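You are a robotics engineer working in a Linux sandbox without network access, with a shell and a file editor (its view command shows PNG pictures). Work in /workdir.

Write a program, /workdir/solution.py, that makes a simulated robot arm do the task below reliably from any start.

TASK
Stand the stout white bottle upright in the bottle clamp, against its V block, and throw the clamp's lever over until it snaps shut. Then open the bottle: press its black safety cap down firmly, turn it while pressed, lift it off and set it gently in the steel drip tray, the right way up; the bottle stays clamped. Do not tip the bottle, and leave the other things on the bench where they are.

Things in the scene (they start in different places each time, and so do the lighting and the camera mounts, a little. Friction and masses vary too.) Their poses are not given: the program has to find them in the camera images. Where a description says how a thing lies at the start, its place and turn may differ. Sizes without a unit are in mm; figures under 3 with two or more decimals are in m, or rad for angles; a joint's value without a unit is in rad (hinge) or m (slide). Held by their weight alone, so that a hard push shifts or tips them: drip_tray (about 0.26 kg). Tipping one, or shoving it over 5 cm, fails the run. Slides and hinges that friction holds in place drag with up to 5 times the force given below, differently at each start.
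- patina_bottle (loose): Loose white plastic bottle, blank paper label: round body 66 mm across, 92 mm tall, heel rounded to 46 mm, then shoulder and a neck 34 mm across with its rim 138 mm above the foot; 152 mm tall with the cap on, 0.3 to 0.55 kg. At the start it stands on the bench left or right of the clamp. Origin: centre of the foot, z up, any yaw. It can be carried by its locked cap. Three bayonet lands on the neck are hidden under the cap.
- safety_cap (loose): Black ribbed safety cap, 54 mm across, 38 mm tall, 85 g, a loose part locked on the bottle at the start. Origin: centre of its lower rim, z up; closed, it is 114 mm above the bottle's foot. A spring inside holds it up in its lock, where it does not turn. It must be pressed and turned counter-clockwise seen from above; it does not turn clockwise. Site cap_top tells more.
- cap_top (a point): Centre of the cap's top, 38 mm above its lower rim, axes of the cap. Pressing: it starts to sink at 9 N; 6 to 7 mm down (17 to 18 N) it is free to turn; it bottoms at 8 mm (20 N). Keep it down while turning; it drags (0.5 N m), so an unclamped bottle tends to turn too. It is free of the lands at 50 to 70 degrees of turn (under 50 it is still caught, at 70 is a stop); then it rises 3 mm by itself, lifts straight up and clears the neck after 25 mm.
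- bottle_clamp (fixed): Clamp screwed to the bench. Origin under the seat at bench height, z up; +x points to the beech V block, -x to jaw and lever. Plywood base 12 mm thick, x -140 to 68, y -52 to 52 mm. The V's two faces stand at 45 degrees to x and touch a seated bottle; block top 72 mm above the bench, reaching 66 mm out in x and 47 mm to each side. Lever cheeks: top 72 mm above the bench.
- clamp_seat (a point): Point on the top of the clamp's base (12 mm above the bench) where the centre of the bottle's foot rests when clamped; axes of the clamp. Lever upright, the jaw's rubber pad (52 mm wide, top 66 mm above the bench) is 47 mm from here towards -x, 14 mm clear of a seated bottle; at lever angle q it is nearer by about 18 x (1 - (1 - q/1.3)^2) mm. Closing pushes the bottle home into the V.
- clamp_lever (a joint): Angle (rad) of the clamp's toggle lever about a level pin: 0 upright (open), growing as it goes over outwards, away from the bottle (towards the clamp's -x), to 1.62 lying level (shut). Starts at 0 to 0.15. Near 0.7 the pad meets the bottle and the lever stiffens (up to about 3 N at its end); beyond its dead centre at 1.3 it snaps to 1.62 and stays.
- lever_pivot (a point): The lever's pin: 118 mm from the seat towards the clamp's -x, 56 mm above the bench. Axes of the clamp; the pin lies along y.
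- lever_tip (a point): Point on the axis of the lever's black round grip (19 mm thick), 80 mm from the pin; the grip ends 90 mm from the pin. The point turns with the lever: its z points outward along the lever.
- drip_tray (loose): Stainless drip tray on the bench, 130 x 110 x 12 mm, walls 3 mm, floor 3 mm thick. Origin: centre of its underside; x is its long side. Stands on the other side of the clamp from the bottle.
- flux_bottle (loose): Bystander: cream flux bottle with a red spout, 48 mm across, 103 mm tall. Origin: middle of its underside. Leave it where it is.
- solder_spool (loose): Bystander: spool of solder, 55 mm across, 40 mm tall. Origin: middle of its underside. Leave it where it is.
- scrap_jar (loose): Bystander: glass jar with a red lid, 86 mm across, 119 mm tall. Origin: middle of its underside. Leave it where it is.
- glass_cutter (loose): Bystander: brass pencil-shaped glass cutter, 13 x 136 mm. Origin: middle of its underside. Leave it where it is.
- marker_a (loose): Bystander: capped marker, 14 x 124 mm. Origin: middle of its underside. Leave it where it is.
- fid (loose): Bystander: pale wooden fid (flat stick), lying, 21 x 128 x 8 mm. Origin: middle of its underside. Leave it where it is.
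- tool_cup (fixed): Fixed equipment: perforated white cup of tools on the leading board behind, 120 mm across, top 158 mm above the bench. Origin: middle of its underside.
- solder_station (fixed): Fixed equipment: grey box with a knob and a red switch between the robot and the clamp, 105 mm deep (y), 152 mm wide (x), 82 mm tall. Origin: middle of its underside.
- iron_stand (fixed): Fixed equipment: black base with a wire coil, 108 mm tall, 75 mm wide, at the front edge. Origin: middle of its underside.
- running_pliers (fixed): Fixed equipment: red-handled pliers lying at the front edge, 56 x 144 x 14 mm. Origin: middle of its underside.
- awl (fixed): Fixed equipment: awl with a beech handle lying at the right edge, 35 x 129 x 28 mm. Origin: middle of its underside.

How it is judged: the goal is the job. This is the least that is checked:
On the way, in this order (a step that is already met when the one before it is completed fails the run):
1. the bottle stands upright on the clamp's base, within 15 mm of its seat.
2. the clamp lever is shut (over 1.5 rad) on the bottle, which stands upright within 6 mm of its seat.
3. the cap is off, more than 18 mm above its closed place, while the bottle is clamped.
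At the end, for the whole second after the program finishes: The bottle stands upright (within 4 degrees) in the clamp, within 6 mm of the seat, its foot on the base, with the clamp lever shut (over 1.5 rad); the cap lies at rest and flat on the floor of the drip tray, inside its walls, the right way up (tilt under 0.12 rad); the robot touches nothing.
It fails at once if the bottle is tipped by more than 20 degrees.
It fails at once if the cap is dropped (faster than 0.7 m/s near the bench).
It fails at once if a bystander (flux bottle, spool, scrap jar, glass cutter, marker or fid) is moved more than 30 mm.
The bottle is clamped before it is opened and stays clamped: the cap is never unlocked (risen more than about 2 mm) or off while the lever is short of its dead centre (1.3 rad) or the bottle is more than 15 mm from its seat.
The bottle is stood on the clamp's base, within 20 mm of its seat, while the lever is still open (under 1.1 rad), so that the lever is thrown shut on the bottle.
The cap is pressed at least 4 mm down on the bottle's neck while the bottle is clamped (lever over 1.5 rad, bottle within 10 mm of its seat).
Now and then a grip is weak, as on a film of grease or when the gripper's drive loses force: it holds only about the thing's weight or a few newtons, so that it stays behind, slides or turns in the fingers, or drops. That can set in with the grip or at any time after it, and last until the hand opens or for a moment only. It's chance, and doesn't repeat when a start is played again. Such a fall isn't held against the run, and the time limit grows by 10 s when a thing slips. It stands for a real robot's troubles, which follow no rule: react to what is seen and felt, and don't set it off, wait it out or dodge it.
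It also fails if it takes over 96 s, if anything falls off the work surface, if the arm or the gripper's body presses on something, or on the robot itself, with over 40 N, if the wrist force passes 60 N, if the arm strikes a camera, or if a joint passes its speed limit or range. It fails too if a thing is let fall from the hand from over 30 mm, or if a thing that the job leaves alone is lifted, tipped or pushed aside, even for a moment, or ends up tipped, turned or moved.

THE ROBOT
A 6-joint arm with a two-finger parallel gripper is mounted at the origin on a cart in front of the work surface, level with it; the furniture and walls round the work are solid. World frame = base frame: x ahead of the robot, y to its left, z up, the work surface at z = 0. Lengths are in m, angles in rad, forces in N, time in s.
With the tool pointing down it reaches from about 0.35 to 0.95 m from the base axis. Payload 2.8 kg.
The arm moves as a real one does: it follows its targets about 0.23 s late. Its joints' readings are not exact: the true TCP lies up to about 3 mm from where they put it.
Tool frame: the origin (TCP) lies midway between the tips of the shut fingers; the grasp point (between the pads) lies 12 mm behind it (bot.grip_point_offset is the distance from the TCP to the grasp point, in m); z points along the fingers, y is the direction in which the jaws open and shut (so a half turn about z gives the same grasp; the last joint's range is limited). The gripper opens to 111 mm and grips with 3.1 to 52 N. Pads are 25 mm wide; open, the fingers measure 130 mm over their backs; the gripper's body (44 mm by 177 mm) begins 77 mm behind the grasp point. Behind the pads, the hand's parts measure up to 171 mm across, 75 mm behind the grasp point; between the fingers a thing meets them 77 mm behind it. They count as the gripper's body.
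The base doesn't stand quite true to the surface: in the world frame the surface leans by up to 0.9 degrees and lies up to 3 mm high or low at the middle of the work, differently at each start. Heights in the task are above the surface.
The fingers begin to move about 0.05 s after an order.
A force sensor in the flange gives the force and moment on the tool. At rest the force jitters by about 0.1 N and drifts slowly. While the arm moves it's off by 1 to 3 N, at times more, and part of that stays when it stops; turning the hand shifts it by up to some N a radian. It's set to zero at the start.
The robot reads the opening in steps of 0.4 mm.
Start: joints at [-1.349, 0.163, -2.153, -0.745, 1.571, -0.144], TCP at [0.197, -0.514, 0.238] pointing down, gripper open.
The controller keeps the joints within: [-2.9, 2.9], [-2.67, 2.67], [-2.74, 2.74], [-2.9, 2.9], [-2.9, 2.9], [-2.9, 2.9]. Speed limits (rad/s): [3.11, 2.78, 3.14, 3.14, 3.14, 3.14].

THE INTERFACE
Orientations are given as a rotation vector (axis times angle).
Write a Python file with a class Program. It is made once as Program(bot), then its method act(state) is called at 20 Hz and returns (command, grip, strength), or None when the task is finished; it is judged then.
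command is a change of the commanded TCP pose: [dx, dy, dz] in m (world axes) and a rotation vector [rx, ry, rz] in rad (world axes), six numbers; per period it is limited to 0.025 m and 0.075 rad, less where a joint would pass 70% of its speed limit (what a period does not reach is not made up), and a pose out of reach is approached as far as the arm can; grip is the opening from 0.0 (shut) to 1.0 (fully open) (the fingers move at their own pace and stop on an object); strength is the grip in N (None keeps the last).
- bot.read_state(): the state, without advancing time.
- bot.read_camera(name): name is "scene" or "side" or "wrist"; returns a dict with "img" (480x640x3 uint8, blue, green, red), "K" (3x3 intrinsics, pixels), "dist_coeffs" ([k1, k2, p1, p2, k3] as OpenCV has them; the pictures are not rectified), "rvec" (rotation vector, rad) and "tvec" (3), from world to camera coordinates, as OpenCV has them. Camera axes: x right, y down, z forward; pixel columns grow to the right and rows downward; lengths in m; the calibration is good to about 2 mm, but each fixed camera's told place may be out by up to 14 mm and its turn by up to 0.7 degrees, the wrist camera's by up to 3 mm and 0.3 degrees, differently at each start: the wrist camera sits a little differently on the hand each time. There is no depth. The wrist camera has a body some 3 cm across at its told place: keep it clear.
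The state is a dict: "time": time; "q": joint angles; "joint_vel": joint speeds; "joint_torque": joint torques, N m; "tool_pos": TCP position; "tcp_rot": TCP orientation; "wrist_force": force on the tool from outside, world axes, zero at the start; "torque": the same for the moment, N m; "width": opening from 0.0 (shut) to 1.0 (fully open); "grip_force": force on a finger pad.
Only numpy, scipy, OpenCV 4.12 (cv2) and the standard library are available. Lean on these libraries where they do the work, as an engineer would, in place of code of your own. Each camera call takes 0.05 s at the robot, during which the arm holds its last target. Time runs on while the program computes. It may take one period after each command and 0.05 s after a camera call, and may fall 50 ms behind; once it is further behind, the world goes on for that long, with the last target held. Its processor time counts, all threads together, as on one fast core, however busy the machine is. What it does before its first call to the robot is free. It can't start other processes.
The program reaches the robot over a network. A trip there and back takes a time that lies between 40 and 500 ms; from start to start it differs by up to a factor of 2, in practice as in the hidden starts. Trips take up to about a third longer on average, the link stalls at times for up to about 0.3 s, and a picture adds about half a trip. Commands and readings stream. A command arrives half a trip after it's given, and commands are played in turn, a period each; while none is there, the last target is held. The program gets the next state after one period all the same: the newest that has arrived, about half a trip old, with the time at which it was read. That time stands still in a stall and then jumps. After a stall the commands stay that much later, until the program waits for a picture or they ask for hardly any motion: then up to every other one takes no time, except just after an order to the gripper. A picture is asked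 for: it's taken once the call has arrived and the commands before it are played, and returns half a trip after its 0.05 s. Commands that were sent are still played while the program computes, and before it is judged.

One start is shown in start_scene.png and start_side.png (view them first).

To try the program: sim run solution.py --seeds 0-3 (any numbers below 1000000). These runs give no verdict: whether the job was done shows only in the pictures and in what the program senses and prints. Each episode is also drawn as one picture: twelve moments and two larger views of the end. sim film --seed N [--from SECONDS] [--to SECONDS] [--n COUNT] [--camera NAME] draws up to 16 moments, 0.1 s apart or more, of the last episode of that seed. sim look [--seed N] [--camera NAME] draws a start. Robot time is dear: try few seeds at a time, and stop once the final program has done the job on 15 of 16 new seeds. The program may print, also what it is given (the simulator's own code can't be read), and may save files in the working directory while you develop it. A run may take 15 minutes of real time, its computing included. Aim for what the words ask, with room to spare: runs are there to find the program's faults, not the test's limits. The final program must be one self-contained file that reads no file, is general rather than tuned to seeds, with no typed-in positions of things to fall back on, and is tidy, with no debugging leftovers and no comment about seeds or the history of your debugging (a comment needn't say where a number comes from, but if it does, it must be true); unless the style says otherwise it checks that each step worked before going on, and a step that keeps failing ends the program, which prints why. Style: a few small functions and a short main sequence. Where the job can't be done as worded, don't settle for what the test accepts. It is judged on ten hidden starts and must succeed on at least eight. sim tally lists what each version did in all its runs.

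View /workdir/start_scene.png

View /workdir/start_side.png

```bash
cd /workdir; ls -la; sim --help; sim run --help; sim look --help; sim film --help; nproc; python3 -V
```

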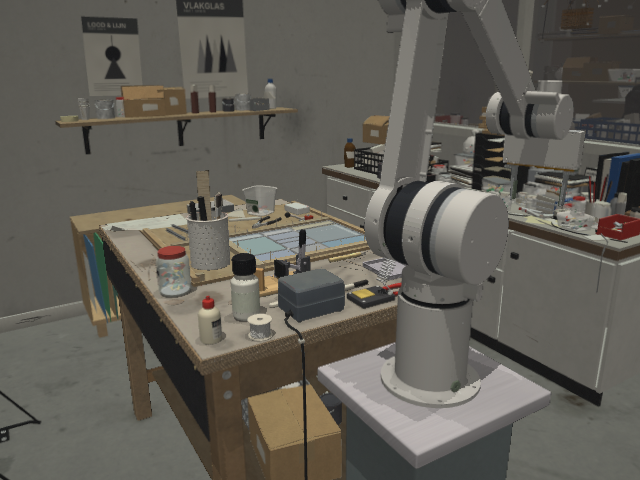

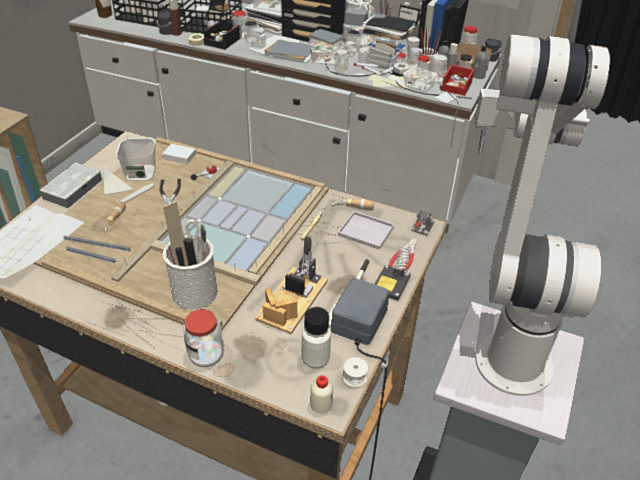

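```text
total 832
drwxr-xr-x  3 agent agent   4096 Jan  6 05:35 .
drwxr-xr-x 23 root  root    4096 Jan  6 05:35 ..
drwxr-xr-x  2 agent agent   4096 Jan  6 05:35 pics
-rw-r--r--  1 agent agent 360801 Jan  1  1970 start_scene.png
-rw-r--r--  1 agent agent 474263 Jan  1  1970 start_side.png
usage: sim [-h] {run,look,film,tally} ...

positional arguments:
  {run,look,film,tally}

options:
  -h, --help            show this help message and exit
usage: sim run [-h] [--seeds SEEDS] [--film] program

positional arguments:
  program

options:
  -h, --help     show this help message and exit
  --seeds SEEDS
  --film
usage: sim look [-h] [--seed SEED] [--camera CAMERA]

options:
  -h, --help       show this help message and exit
  --seed SEED
  --camera CAMERA
usage: sim film [-h] [--seed SEED] [--from START] [--to STOP] [--n N]
                [--camera CAMERA]

options:
  -h, --help       show this help message and exit
  --seed SEED
  --from START
  --to STOP
  --n N
  --camera CAMERA
4
Python 3.13.15
```

```bash
cd /workdir; for s in 1 2 3 4 5 6; do sim look --seed $s --camera side; done; sim look --seed 1 --camera wrist; ls pics; sim tally; python3 -c "import scipy,cv2;print(scipy.__version__,cv2.__version__)"; pip list 2>/dev/null
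```

```text
picture: /workdir/pics/look_1.png
picture: /workdir/pics/look_2.png
picture: /workdir/pics/look_3.png
picture: /workdir/pics/look_4.png
picture: /workdir/pics/look_5.png
picture: /workdir/pics/look_6.png
picture: /workdir/pics/look_7.png
look_1.png
look_2.png
look_3.png
look_4.png
look_5.png
look_6.png
look_7.png
no runs yet
1.16.1 4.12.0
```

```bash
cd /workdir; python3 -c "
import cv2,numpy as np
I=[cv2.imread(f'pics/look_{i}.png') for i in range(1,7)]
print(I[0].shape)
cv2.imwrite('m.png',np.vstack([np.hstack(I[:3]),np.hstack(I[3:])]))"
```

View /workdir/m.png

View /workdir/pics/look_7.png

```text
(480, 640, 3)
```

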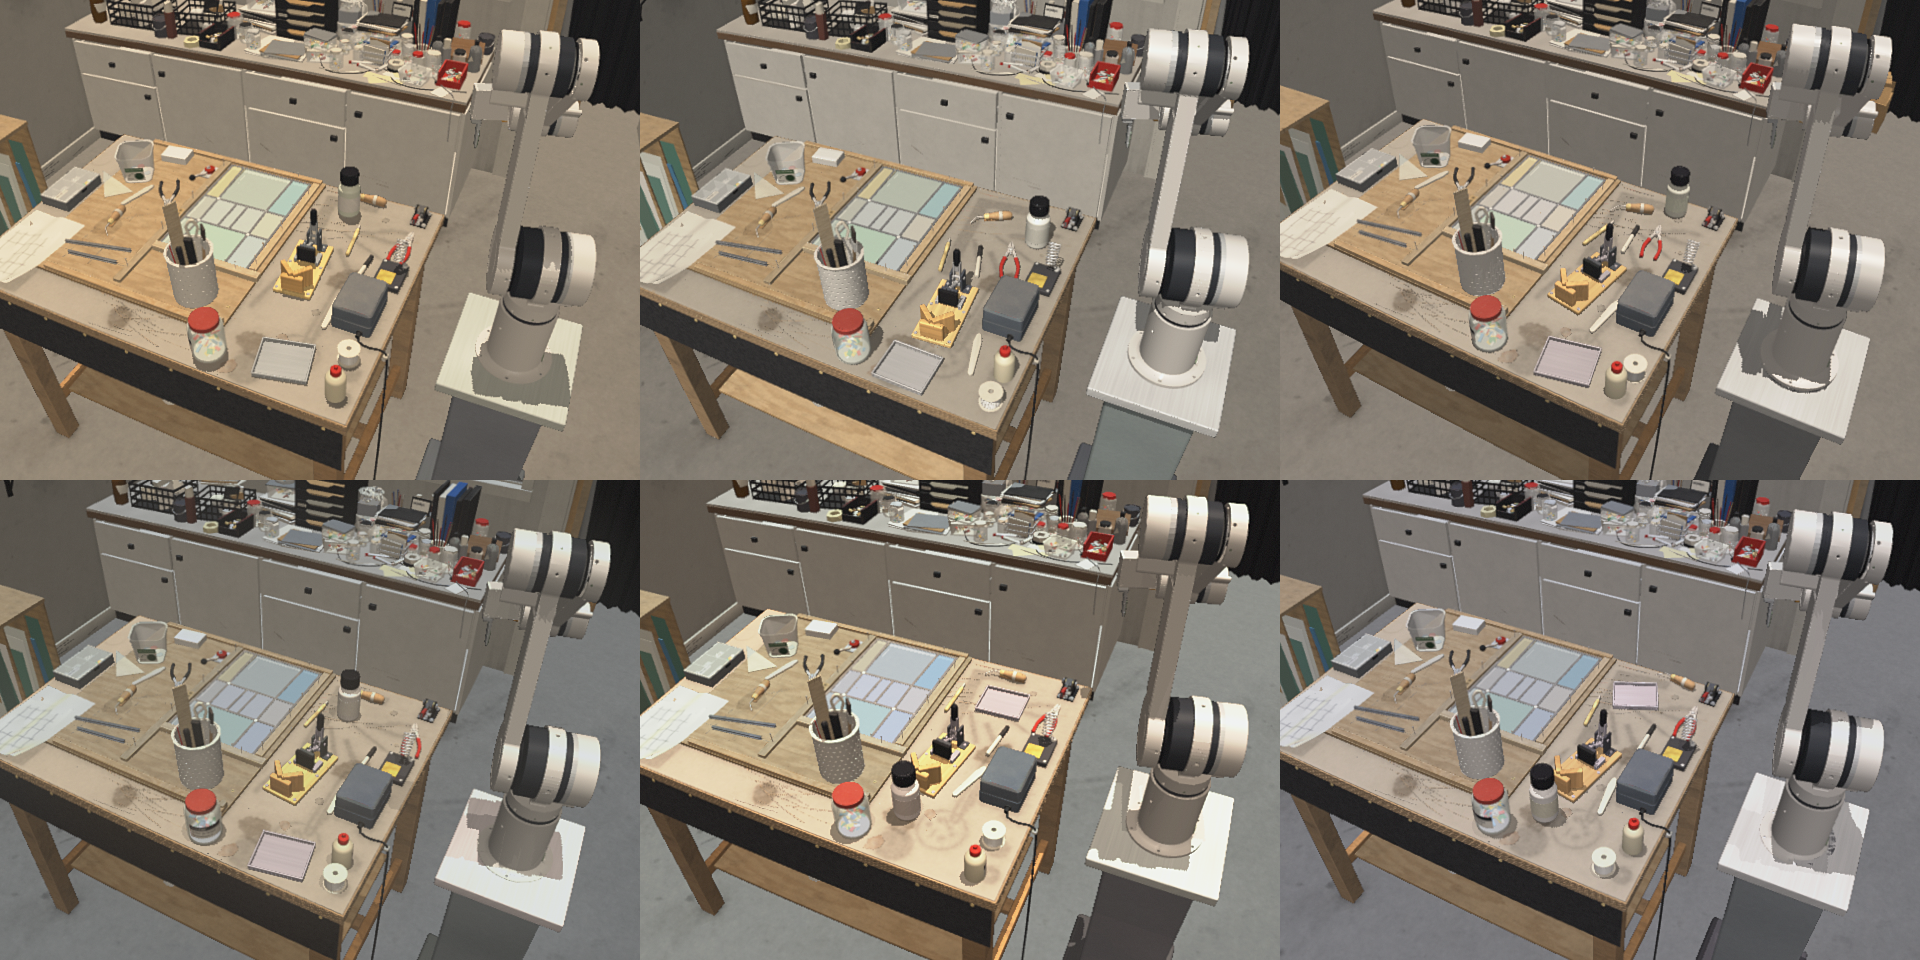

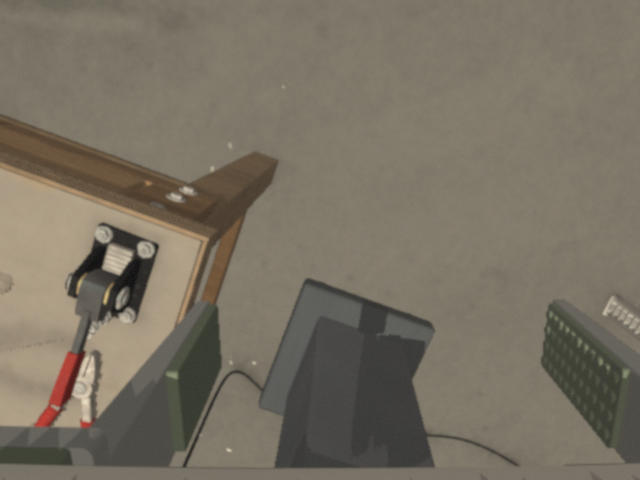

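```bash
cd /workdir; mkdir -p d; cat > p0.py <<'E'
import numpy as np, cv2
from scipy.spatial.transform import Rotation as R
np.set_printoptions(precision=4,suppress=True)
class Program:
    def __init__(s,bot):
        s.bot=bot
        st=bot.read_state(); print(st, bot.grip_point_offset,[a for a in dir(bot) if a[0]!='_'])
        Rt=R.from_rotvec(st['tcp_rot']).as_matrix(); print(Rt)
        for n in ['scene','side','wrist']:
            c=bot.read_camera(n); Rc=R.from_rotvec(np.ravel(c['rvec'])).as_matrix(); p=-Rc.T@np.ravel(c['tvec'])
            print(n,c.keys(),c['K'],c['dist_coeffs'],p,Rc.T, bot.read_state()['time'])
        print(Rt.T@(p-st['tool_pos']),Rt.T@Rc.T)
    def act(s,st): return None
E
sim run p0.py --seeds 1
```

```text
seed 1: ran (1.81 s)
  peaks (forces smoothed over 0.04 s; joint_speed as a share of its limit): {'wrist_N': 0.03, 'joint_speed': 0.0}
  printed:
    {'time': 0.0, 'q': array([-1.3494,  0.1631, -2.1538, -0.7445,  1.5708, -0.1444]), 'joint_vel': array([-0.0004,  0.0001, -0.0005,  0.    ,  0.0014,  0.0006]), 'joint_torque': array([  0.278 , -22.8559,  16.5918,  -4.3646,   0.016 ,   0.0038]), 'tool_pos': array([ 0.1966, -0.5132,  0.2378]), 'tcp_rot': array([-2.5875,  1.7797,  0.0019]), 'wrist_force': array([0., 0., 0.]), 'torque': array([0.0083, 0.0055, 0.0031]), 'grip_force': 0.0, 'width': 0.9996575342465752} 0.0115 ['MotionError', 'grip_point_offset', 'read_camera', 'read_state']
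    [[ 0.3577 -0.9338 -0.0004]
     [-0.9338 -0.3577  0.0016]
     [-0.0016 -0.0002 -1.    ]]
    scene dict_keys(['img', 'K', 'dist_coeffs', 'rvec', 'tvec']) [[539.8169   0.     307.5106]
     [  0.     539.8169 236.4503]
     [  0.       0.       1.    ]] [-0.0351  0.      0.      0.      0.    ] [-0.6393  0.6425  0.5707] [[-0.4864 -0.2774  0.8285]
     [-0.8737  0.1565 -0.4605]
     [-0.0019 -0.9479 -0.3185]] 0.125
    side dict_keys(['img', 'K', 'dist_coeffs', 'rvec', 'tvec']) [[631.8931   0.     315.4505]
     [  0.     631.8931 240.7772]
     [  0.       0.       1.    ]] [-0.1264  0.      0.      0.      0.    ] [0.0602 1.0565 1.1906] [[-0.9155 -0.2724  0.2962]
     [-0.4023  0.6022 -0.6896]
     [ 0.0095 -0.7504 -0.6609]] 0.3
    wrist dict_keys(['img', 'K', 'dist_coeffs', 'rvec', 'tvec']) [[514.4352   0.     332.6753]
     [  0.     514.4352 247.7199]
     [  0.       0.       1.    ]] [-0.0522  0.      0.      0.      0.    ] [ 0.2403 -0.5742  0.4004] [[-0.934  -0.3447 -0.0936]
     [-0.3572  0.901   0.2461]
     [-0.0005  0.2633 -0.9647]] 0.475
    [ 0.0723 -0.019  -0.1626] [[-0.0005 -0.9651 -0.2617]
     [ 1.     -0.0004 -0.0004]
     [ 0.0003 -0.2617  0.9651]]
1 run
```

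```bash
cd /workdir; cat > p1.py <<'E'
import numpy as np, cv2, pickle, glob
from scipy.spatial.transform import Rotation as R
np.set_printoptions(precision=4,suppress=True)
def down(y): return R.from_euler('z',y)*R.from_euler('x',np.pi)
class Program:
    def __init__(s,bot):
        s.bot=bot; s.st=bot.read_state(); s.p=np.array(s.st['tool_pos']); s.r=R.from_rotvec(s.st['tcp_rot']); s.g=s.main()
    def move(s,p,r,v=.3):
        p=np.array(p); d=p-s.p; w=(r*s.r.inv()).as_rotvec()
        n=int(max(np.linalg.norm(d)/v,np.linalg.norm(w)/.9,.3)*20)+1
        u=np.linspace(0,1,n+1); u=3*u*u-2*u**3
        for k in np.diff(u): yield np.r_[d*k,w*k]
        s.p,s.r=p,r
        for i in range(10): yield np.zeros(6)
    def main(s):
        out={n:s.bot.read_camera(n) for n in ['side','scene']}
        for i,y in enumerate([-.27,0,.27]):
            yield from s.move([.53,y,.33],down(0))
            t=s.st['time']
            out[f'w{i}']=s.bot.read_camera('wrist')
            yield np.zeros(6)
            print(t,s.st['time'],s.st['tool_pos']-s.p,s.st['q'],s.st['wrist_force'])
        f='d/s%d.pkl'%int(out['side']['K'][0,0]*1000); print(f)
        pickle.dump(out,open(f,'wb'))
    def act(s,st):
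        s.st=st
        c=next(s.g,None)
        return None if c is None else (c,1.,20)
E
sim run p1.py --seeds 1-6; ls d
```

```text
seed 1: ran (7.23 s)
  peaks (forces smoothed over 0.04 s; joint_speed as a share of its limit): {'wrist_N': 1.22, 'joint_speed': 0.25}
  printed:
    2.2583 2.5 [-0.0004 -0.0009  0.0008] [-0.6062  0.1256 -1.881  -0.4376  1.5708 -0.6052] [ 2.0231  7.7182 -0.4053]
    3.9417 4.175 [ 0.0001 -0.0009  0.0005] [-0.1519 -0.0277 -2.0444 -0.4467  1.5715 -0.1512] [ 2.3872  7.2874 -0.2323]
    5.625 5.8583 [ 0.0002 -0.001   0.0011] [ 0.3361  0.1243 -1.8822 -0.4384  1.5706  0.3369] [2.1719 6.5079 0.0929]
    d/s631893.pkl
seed 2: ran (7.24 s)
  peaks (forces smoothed over 0.04 s; joint_speed as a share of its limit): {'wrist_N': 1.2, 'joint_speed': 0.25}
  printed:
    2.3167 2.5417 [-0.0005 -0.0009  0.0008] [-0.6063  0.1255 -1.8811 -0.4376  1.5708 -0.6052] [-0.5219  2.3181 -0.5545]
    3.9917 4.2083 [ 0.0001 -0.0009  0.0005] [-0.1519 -0.0277 -2.0445 -0.4467  1.5716 -0.1512] [-0.2487  1.9917  0.6836]
    5.6583 5.875 [ 0.0001 -0.001   0.0011] [ 0.3361  0.1242 -1.8824 -0.4385  1.5706  0.3369] [-0.3928  1.5622  0.7142]
    d/s631893.pkl
seed 3: ran (7.17 s)
  peaks (forces smoothed over 0.04 s; joint_speed as a share of its limit): {'wrist_N': 1.21, 'joint_speed': 0.25}
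  printed:
    2.225 2.4417 [-0.0005 -0.0009  0.0008] [-0.6063  0.1255 -1.8812 -0.4376  1.5708 -0.6051] [-2.8797 -0.7728 -0.9933]
    3.9 4.1167 [ 0.0001 -0.0009  0.0005] [-0.1519 -0.0277 -2.0445 -0.4466  1.5716 -0.1512] [-2.3986 -0.0823 -0.5349]
    5.5583 5.7917 [ 0.0001 -0.001   0.0011] [ 0.3362  0.1243 -1.8823 -0.4384  1.5706  0.337 ] [-1.492  -0.2622 -0.6536]
    d/s631893.pkl
seed 4: ran (7.32 s)
  peaks (forces smoothed over 0.04 s; joint_speed as a share of its limit): {'wrist_N': 1.2, 'joint_speed': 0.25}
  printed:
    2.2333 2.475 [-0.0004 -0.0009  0.0009] [-0.6063  0.1255 -1.8809 -0.4376  1.5708 -0.6051] [ 4.6931 -1.3779  0.523 ]
    3.925 4.2583 [ 0.0001 -0.0006  0.0005] [-0.1513 -0.0278 -2.0446 -0.447   1.5716 -0.1509] [ 5.5754 -1.9303 -0.0793]
    5.7167 5.9333 [ 0.0001 -0.001   0.0011] [ 0.3361  0.1242 -1.8823 -0.4385  1.5706  0.3369] [ 5.0035 -1.5372  0.04  ]
    d/s631893.pkl
seed 5: ran (7.41 s)
  peaks (forces smoothed over 0.04 s; joint_speed as a share of its limit): {'wrist_N': 1.18, 'joint_speed': 0.25}
  printed:
    2.4417 2.6833 [-0.0004 -0.0009  0.0008] [-0.6062  0.1256 -1.8809 -0.4376  1.5708 -0.6052] [-2.2977 -4.3332  0.4141]
    4.125 4.35 [ 0.0001 -0.0009  0.0004] [-0.1519 -0.0277 -2.0444 -0.4466  1.5716 -0.1512] [-2.0264 -4.0594  0.2501]
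    5.8 6.0333 [ 0.0001 -0.001   0.0011] [ 0.3361  0.1243 -1.8823 -0.4384  1.5706  0.337 ] [-1.8804 -3.6699 -0.0224]
    d/s631893.pkl
seed 6: ran (7.11 s)
  peaks (forces smoothed over 0.04 s; joint_speed as a share of its limit): {'wrist_N': 1.47, 'joint_speed': 0.24}
  printed:
    2.2167 2.4417 [-0.0011 -0.0012  0.0008] [-0.6074  0.1246 -1.8824 -0.4381  1.5708 -0.6045] [-7.1486 -1.7722 -0.1067]
    3.8833 4.1 [ 0.0001 -0.0011  0.0004] [-0.1519 -0.0276 -2.0444 -0.4466  1.5708 -0.1512] [-6.3531 -1.3559 -0.5486]
    5.5417 5.75 [ 0.0001 -0.001   0.0011] [ 0.3361  0.1242 -1.8823 -0.4385  1.5708  0.3369] [-6.62   -1.3658  0.4191]
    d/s631893.pkl
seed 1 drawn, picture: /workdir/pics/film_7_1.png
seed 2 drawn, picture: /workdir/pics/film_7_2.png
seed 3 drawn, picture: /workdir/pics/film_7_3.png
seed 4 drawn, picture: /workdir/pics/film_7_4.png
seed 5 drawn, picture: /workdir/pics/film_7_5.png
seed 6 drawn, picture: /workdir/pics/film_7_6.png
6 run
s631893.pkl
```

```bash
cd /workdir; python3 -c "
import cv2,numpy as np,pickle
o=pickle.load(open('d/s631893.pkl','rb'))
cv2.imwrite('m.png',np.vstack([np.hstack([o[k]['img'] for k in ['w2','w1','w0']]),np.hstack([cv2.resize(o['w1']['img'],None,fx=2,fy=2,interpolation=cv2.INTER_CUBIC),np.vstack([o['side']['img'],o['scene']['img']])])]))"
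```

View /workdir/m.png

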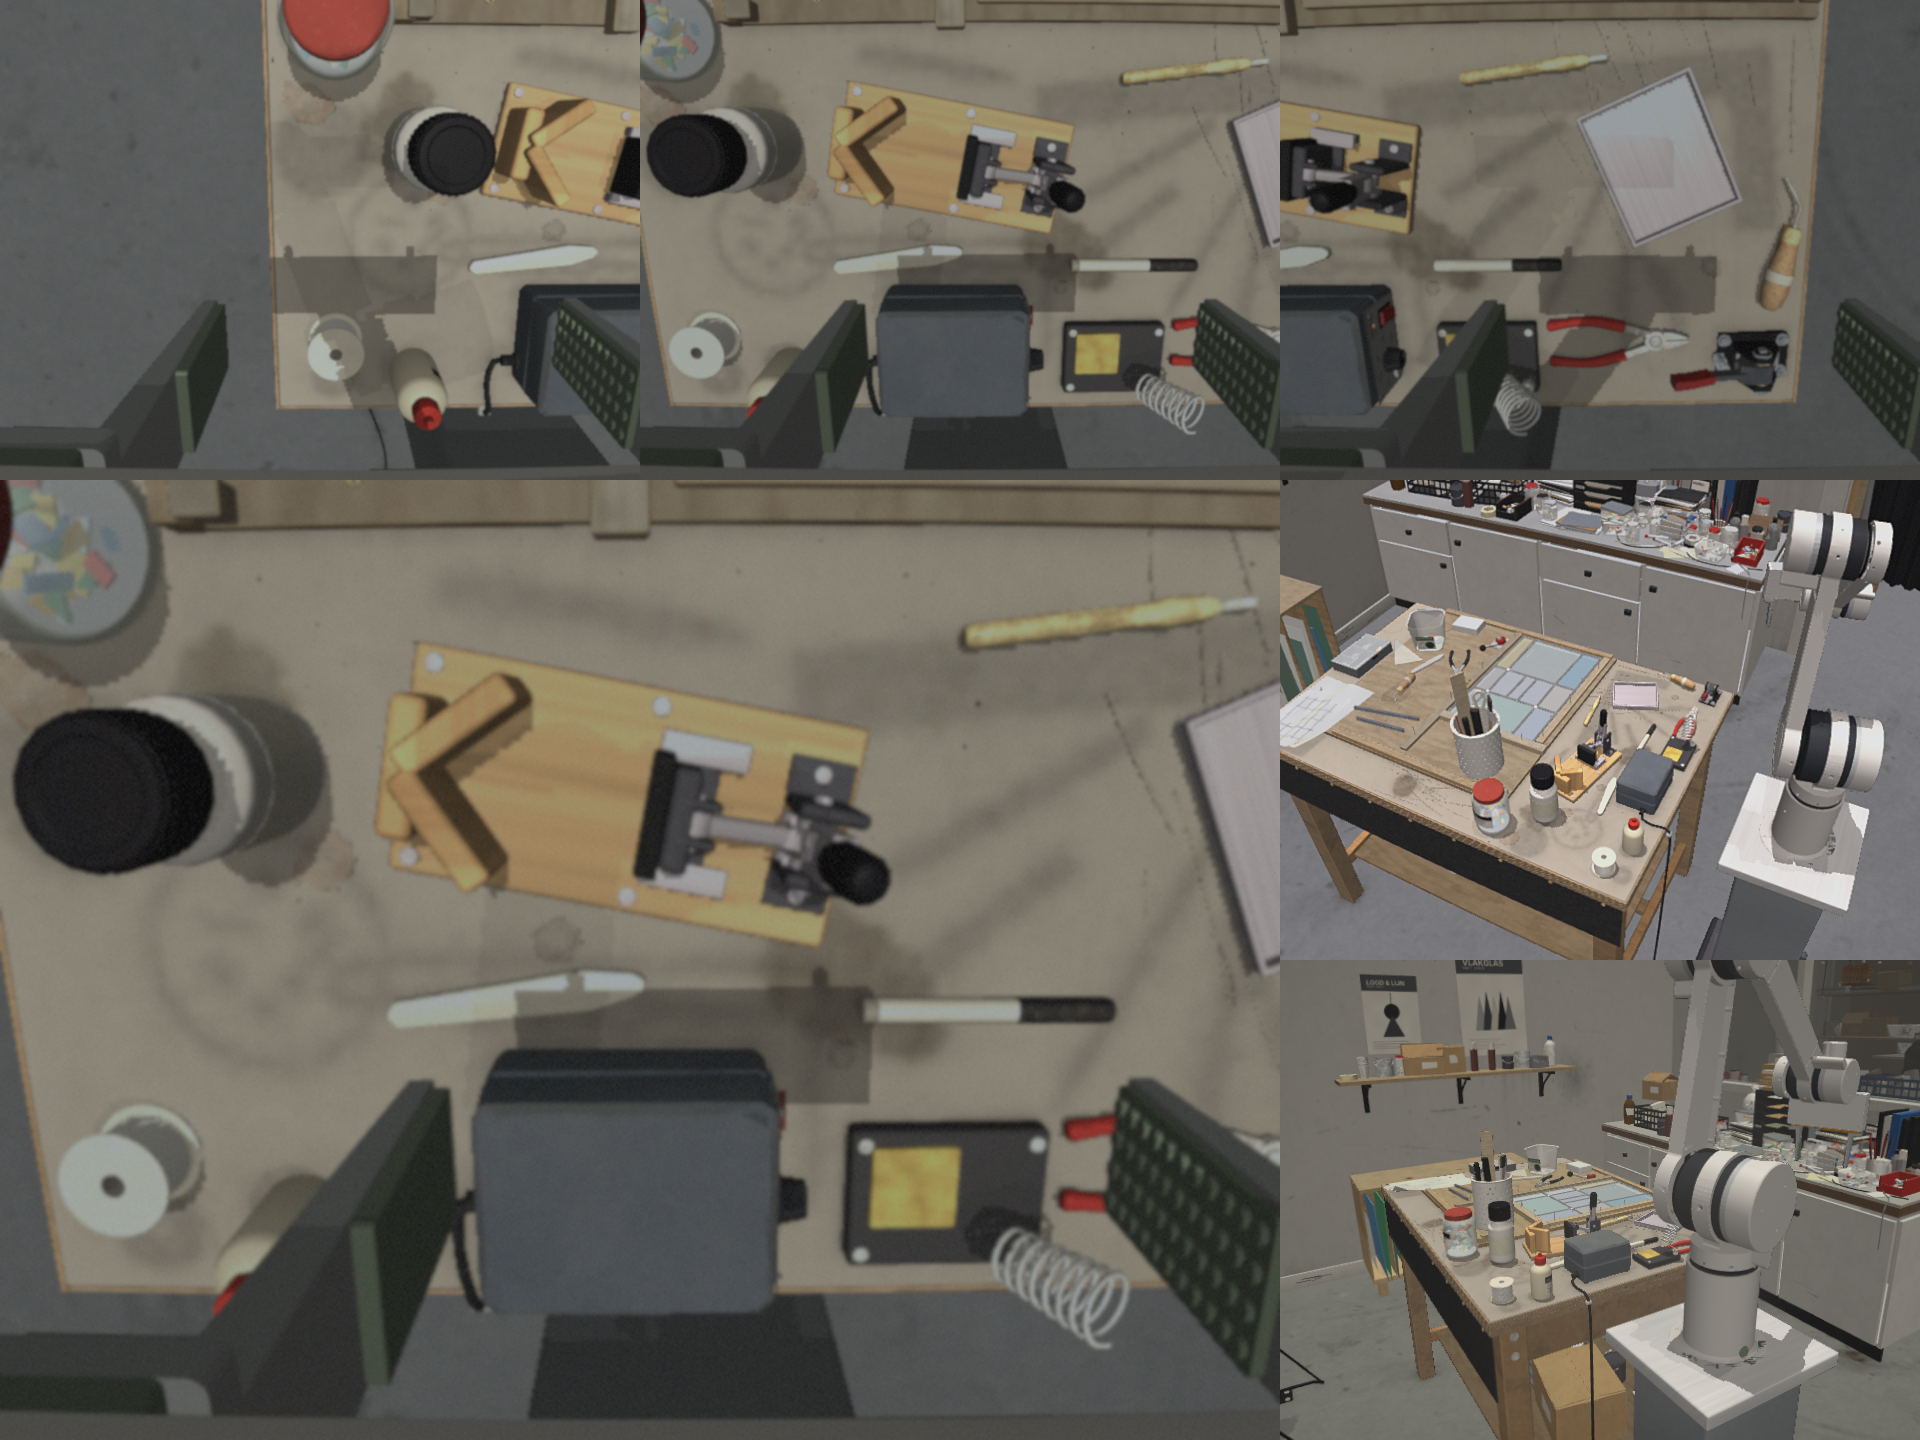

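```bash
cd /workdir; mv d/s631893.pkl d/s6.pkl; sed -i "s/int(out\['side'\]\['K'\]\[0,0\]\*1000)/int(abs(np.ravel(out['side']['tvec'])[0])*1e6)/; s/\[-.27,0,.27\]/[-.27,-.02,.22]/; s/\[.53,y,.33\]/[.50,y,.35]/" p1.py; (sim run p1.py --seeds 1-5;sim run p1.py --seeds 7-10) | grep -E "^seed.*ran|pkl" | paste - - | awk '{gsub(":","",$2); print "mv",$NF,"d/s"$2".pkl"}' | sh; ls d
python3 -c "
import cv2,numpy as np,pickle
O=[pickle.load(open(f'd/s{i}.pkl','rb')) for i in range(1,11)]
r=[cv2.resize(np.hstack([o[k]['img'] for k in ['w2','w1','w0']]),None,fx=.52,fy=.52,interpolation=cv2.INTER_AREA) for o in O]
cv2.imwrite('m.png',np.hstack([np.vstack(r[:5]),np.vstack(r[5:])]))"
```

View /workdir/m.png

```text
s1.pkl
s10.pkl
s2.pkl
s3.pkl
s4.pkl
s5.pkl
s6.pkl
s7.pkl
s8.pkl
s9.pkl
```

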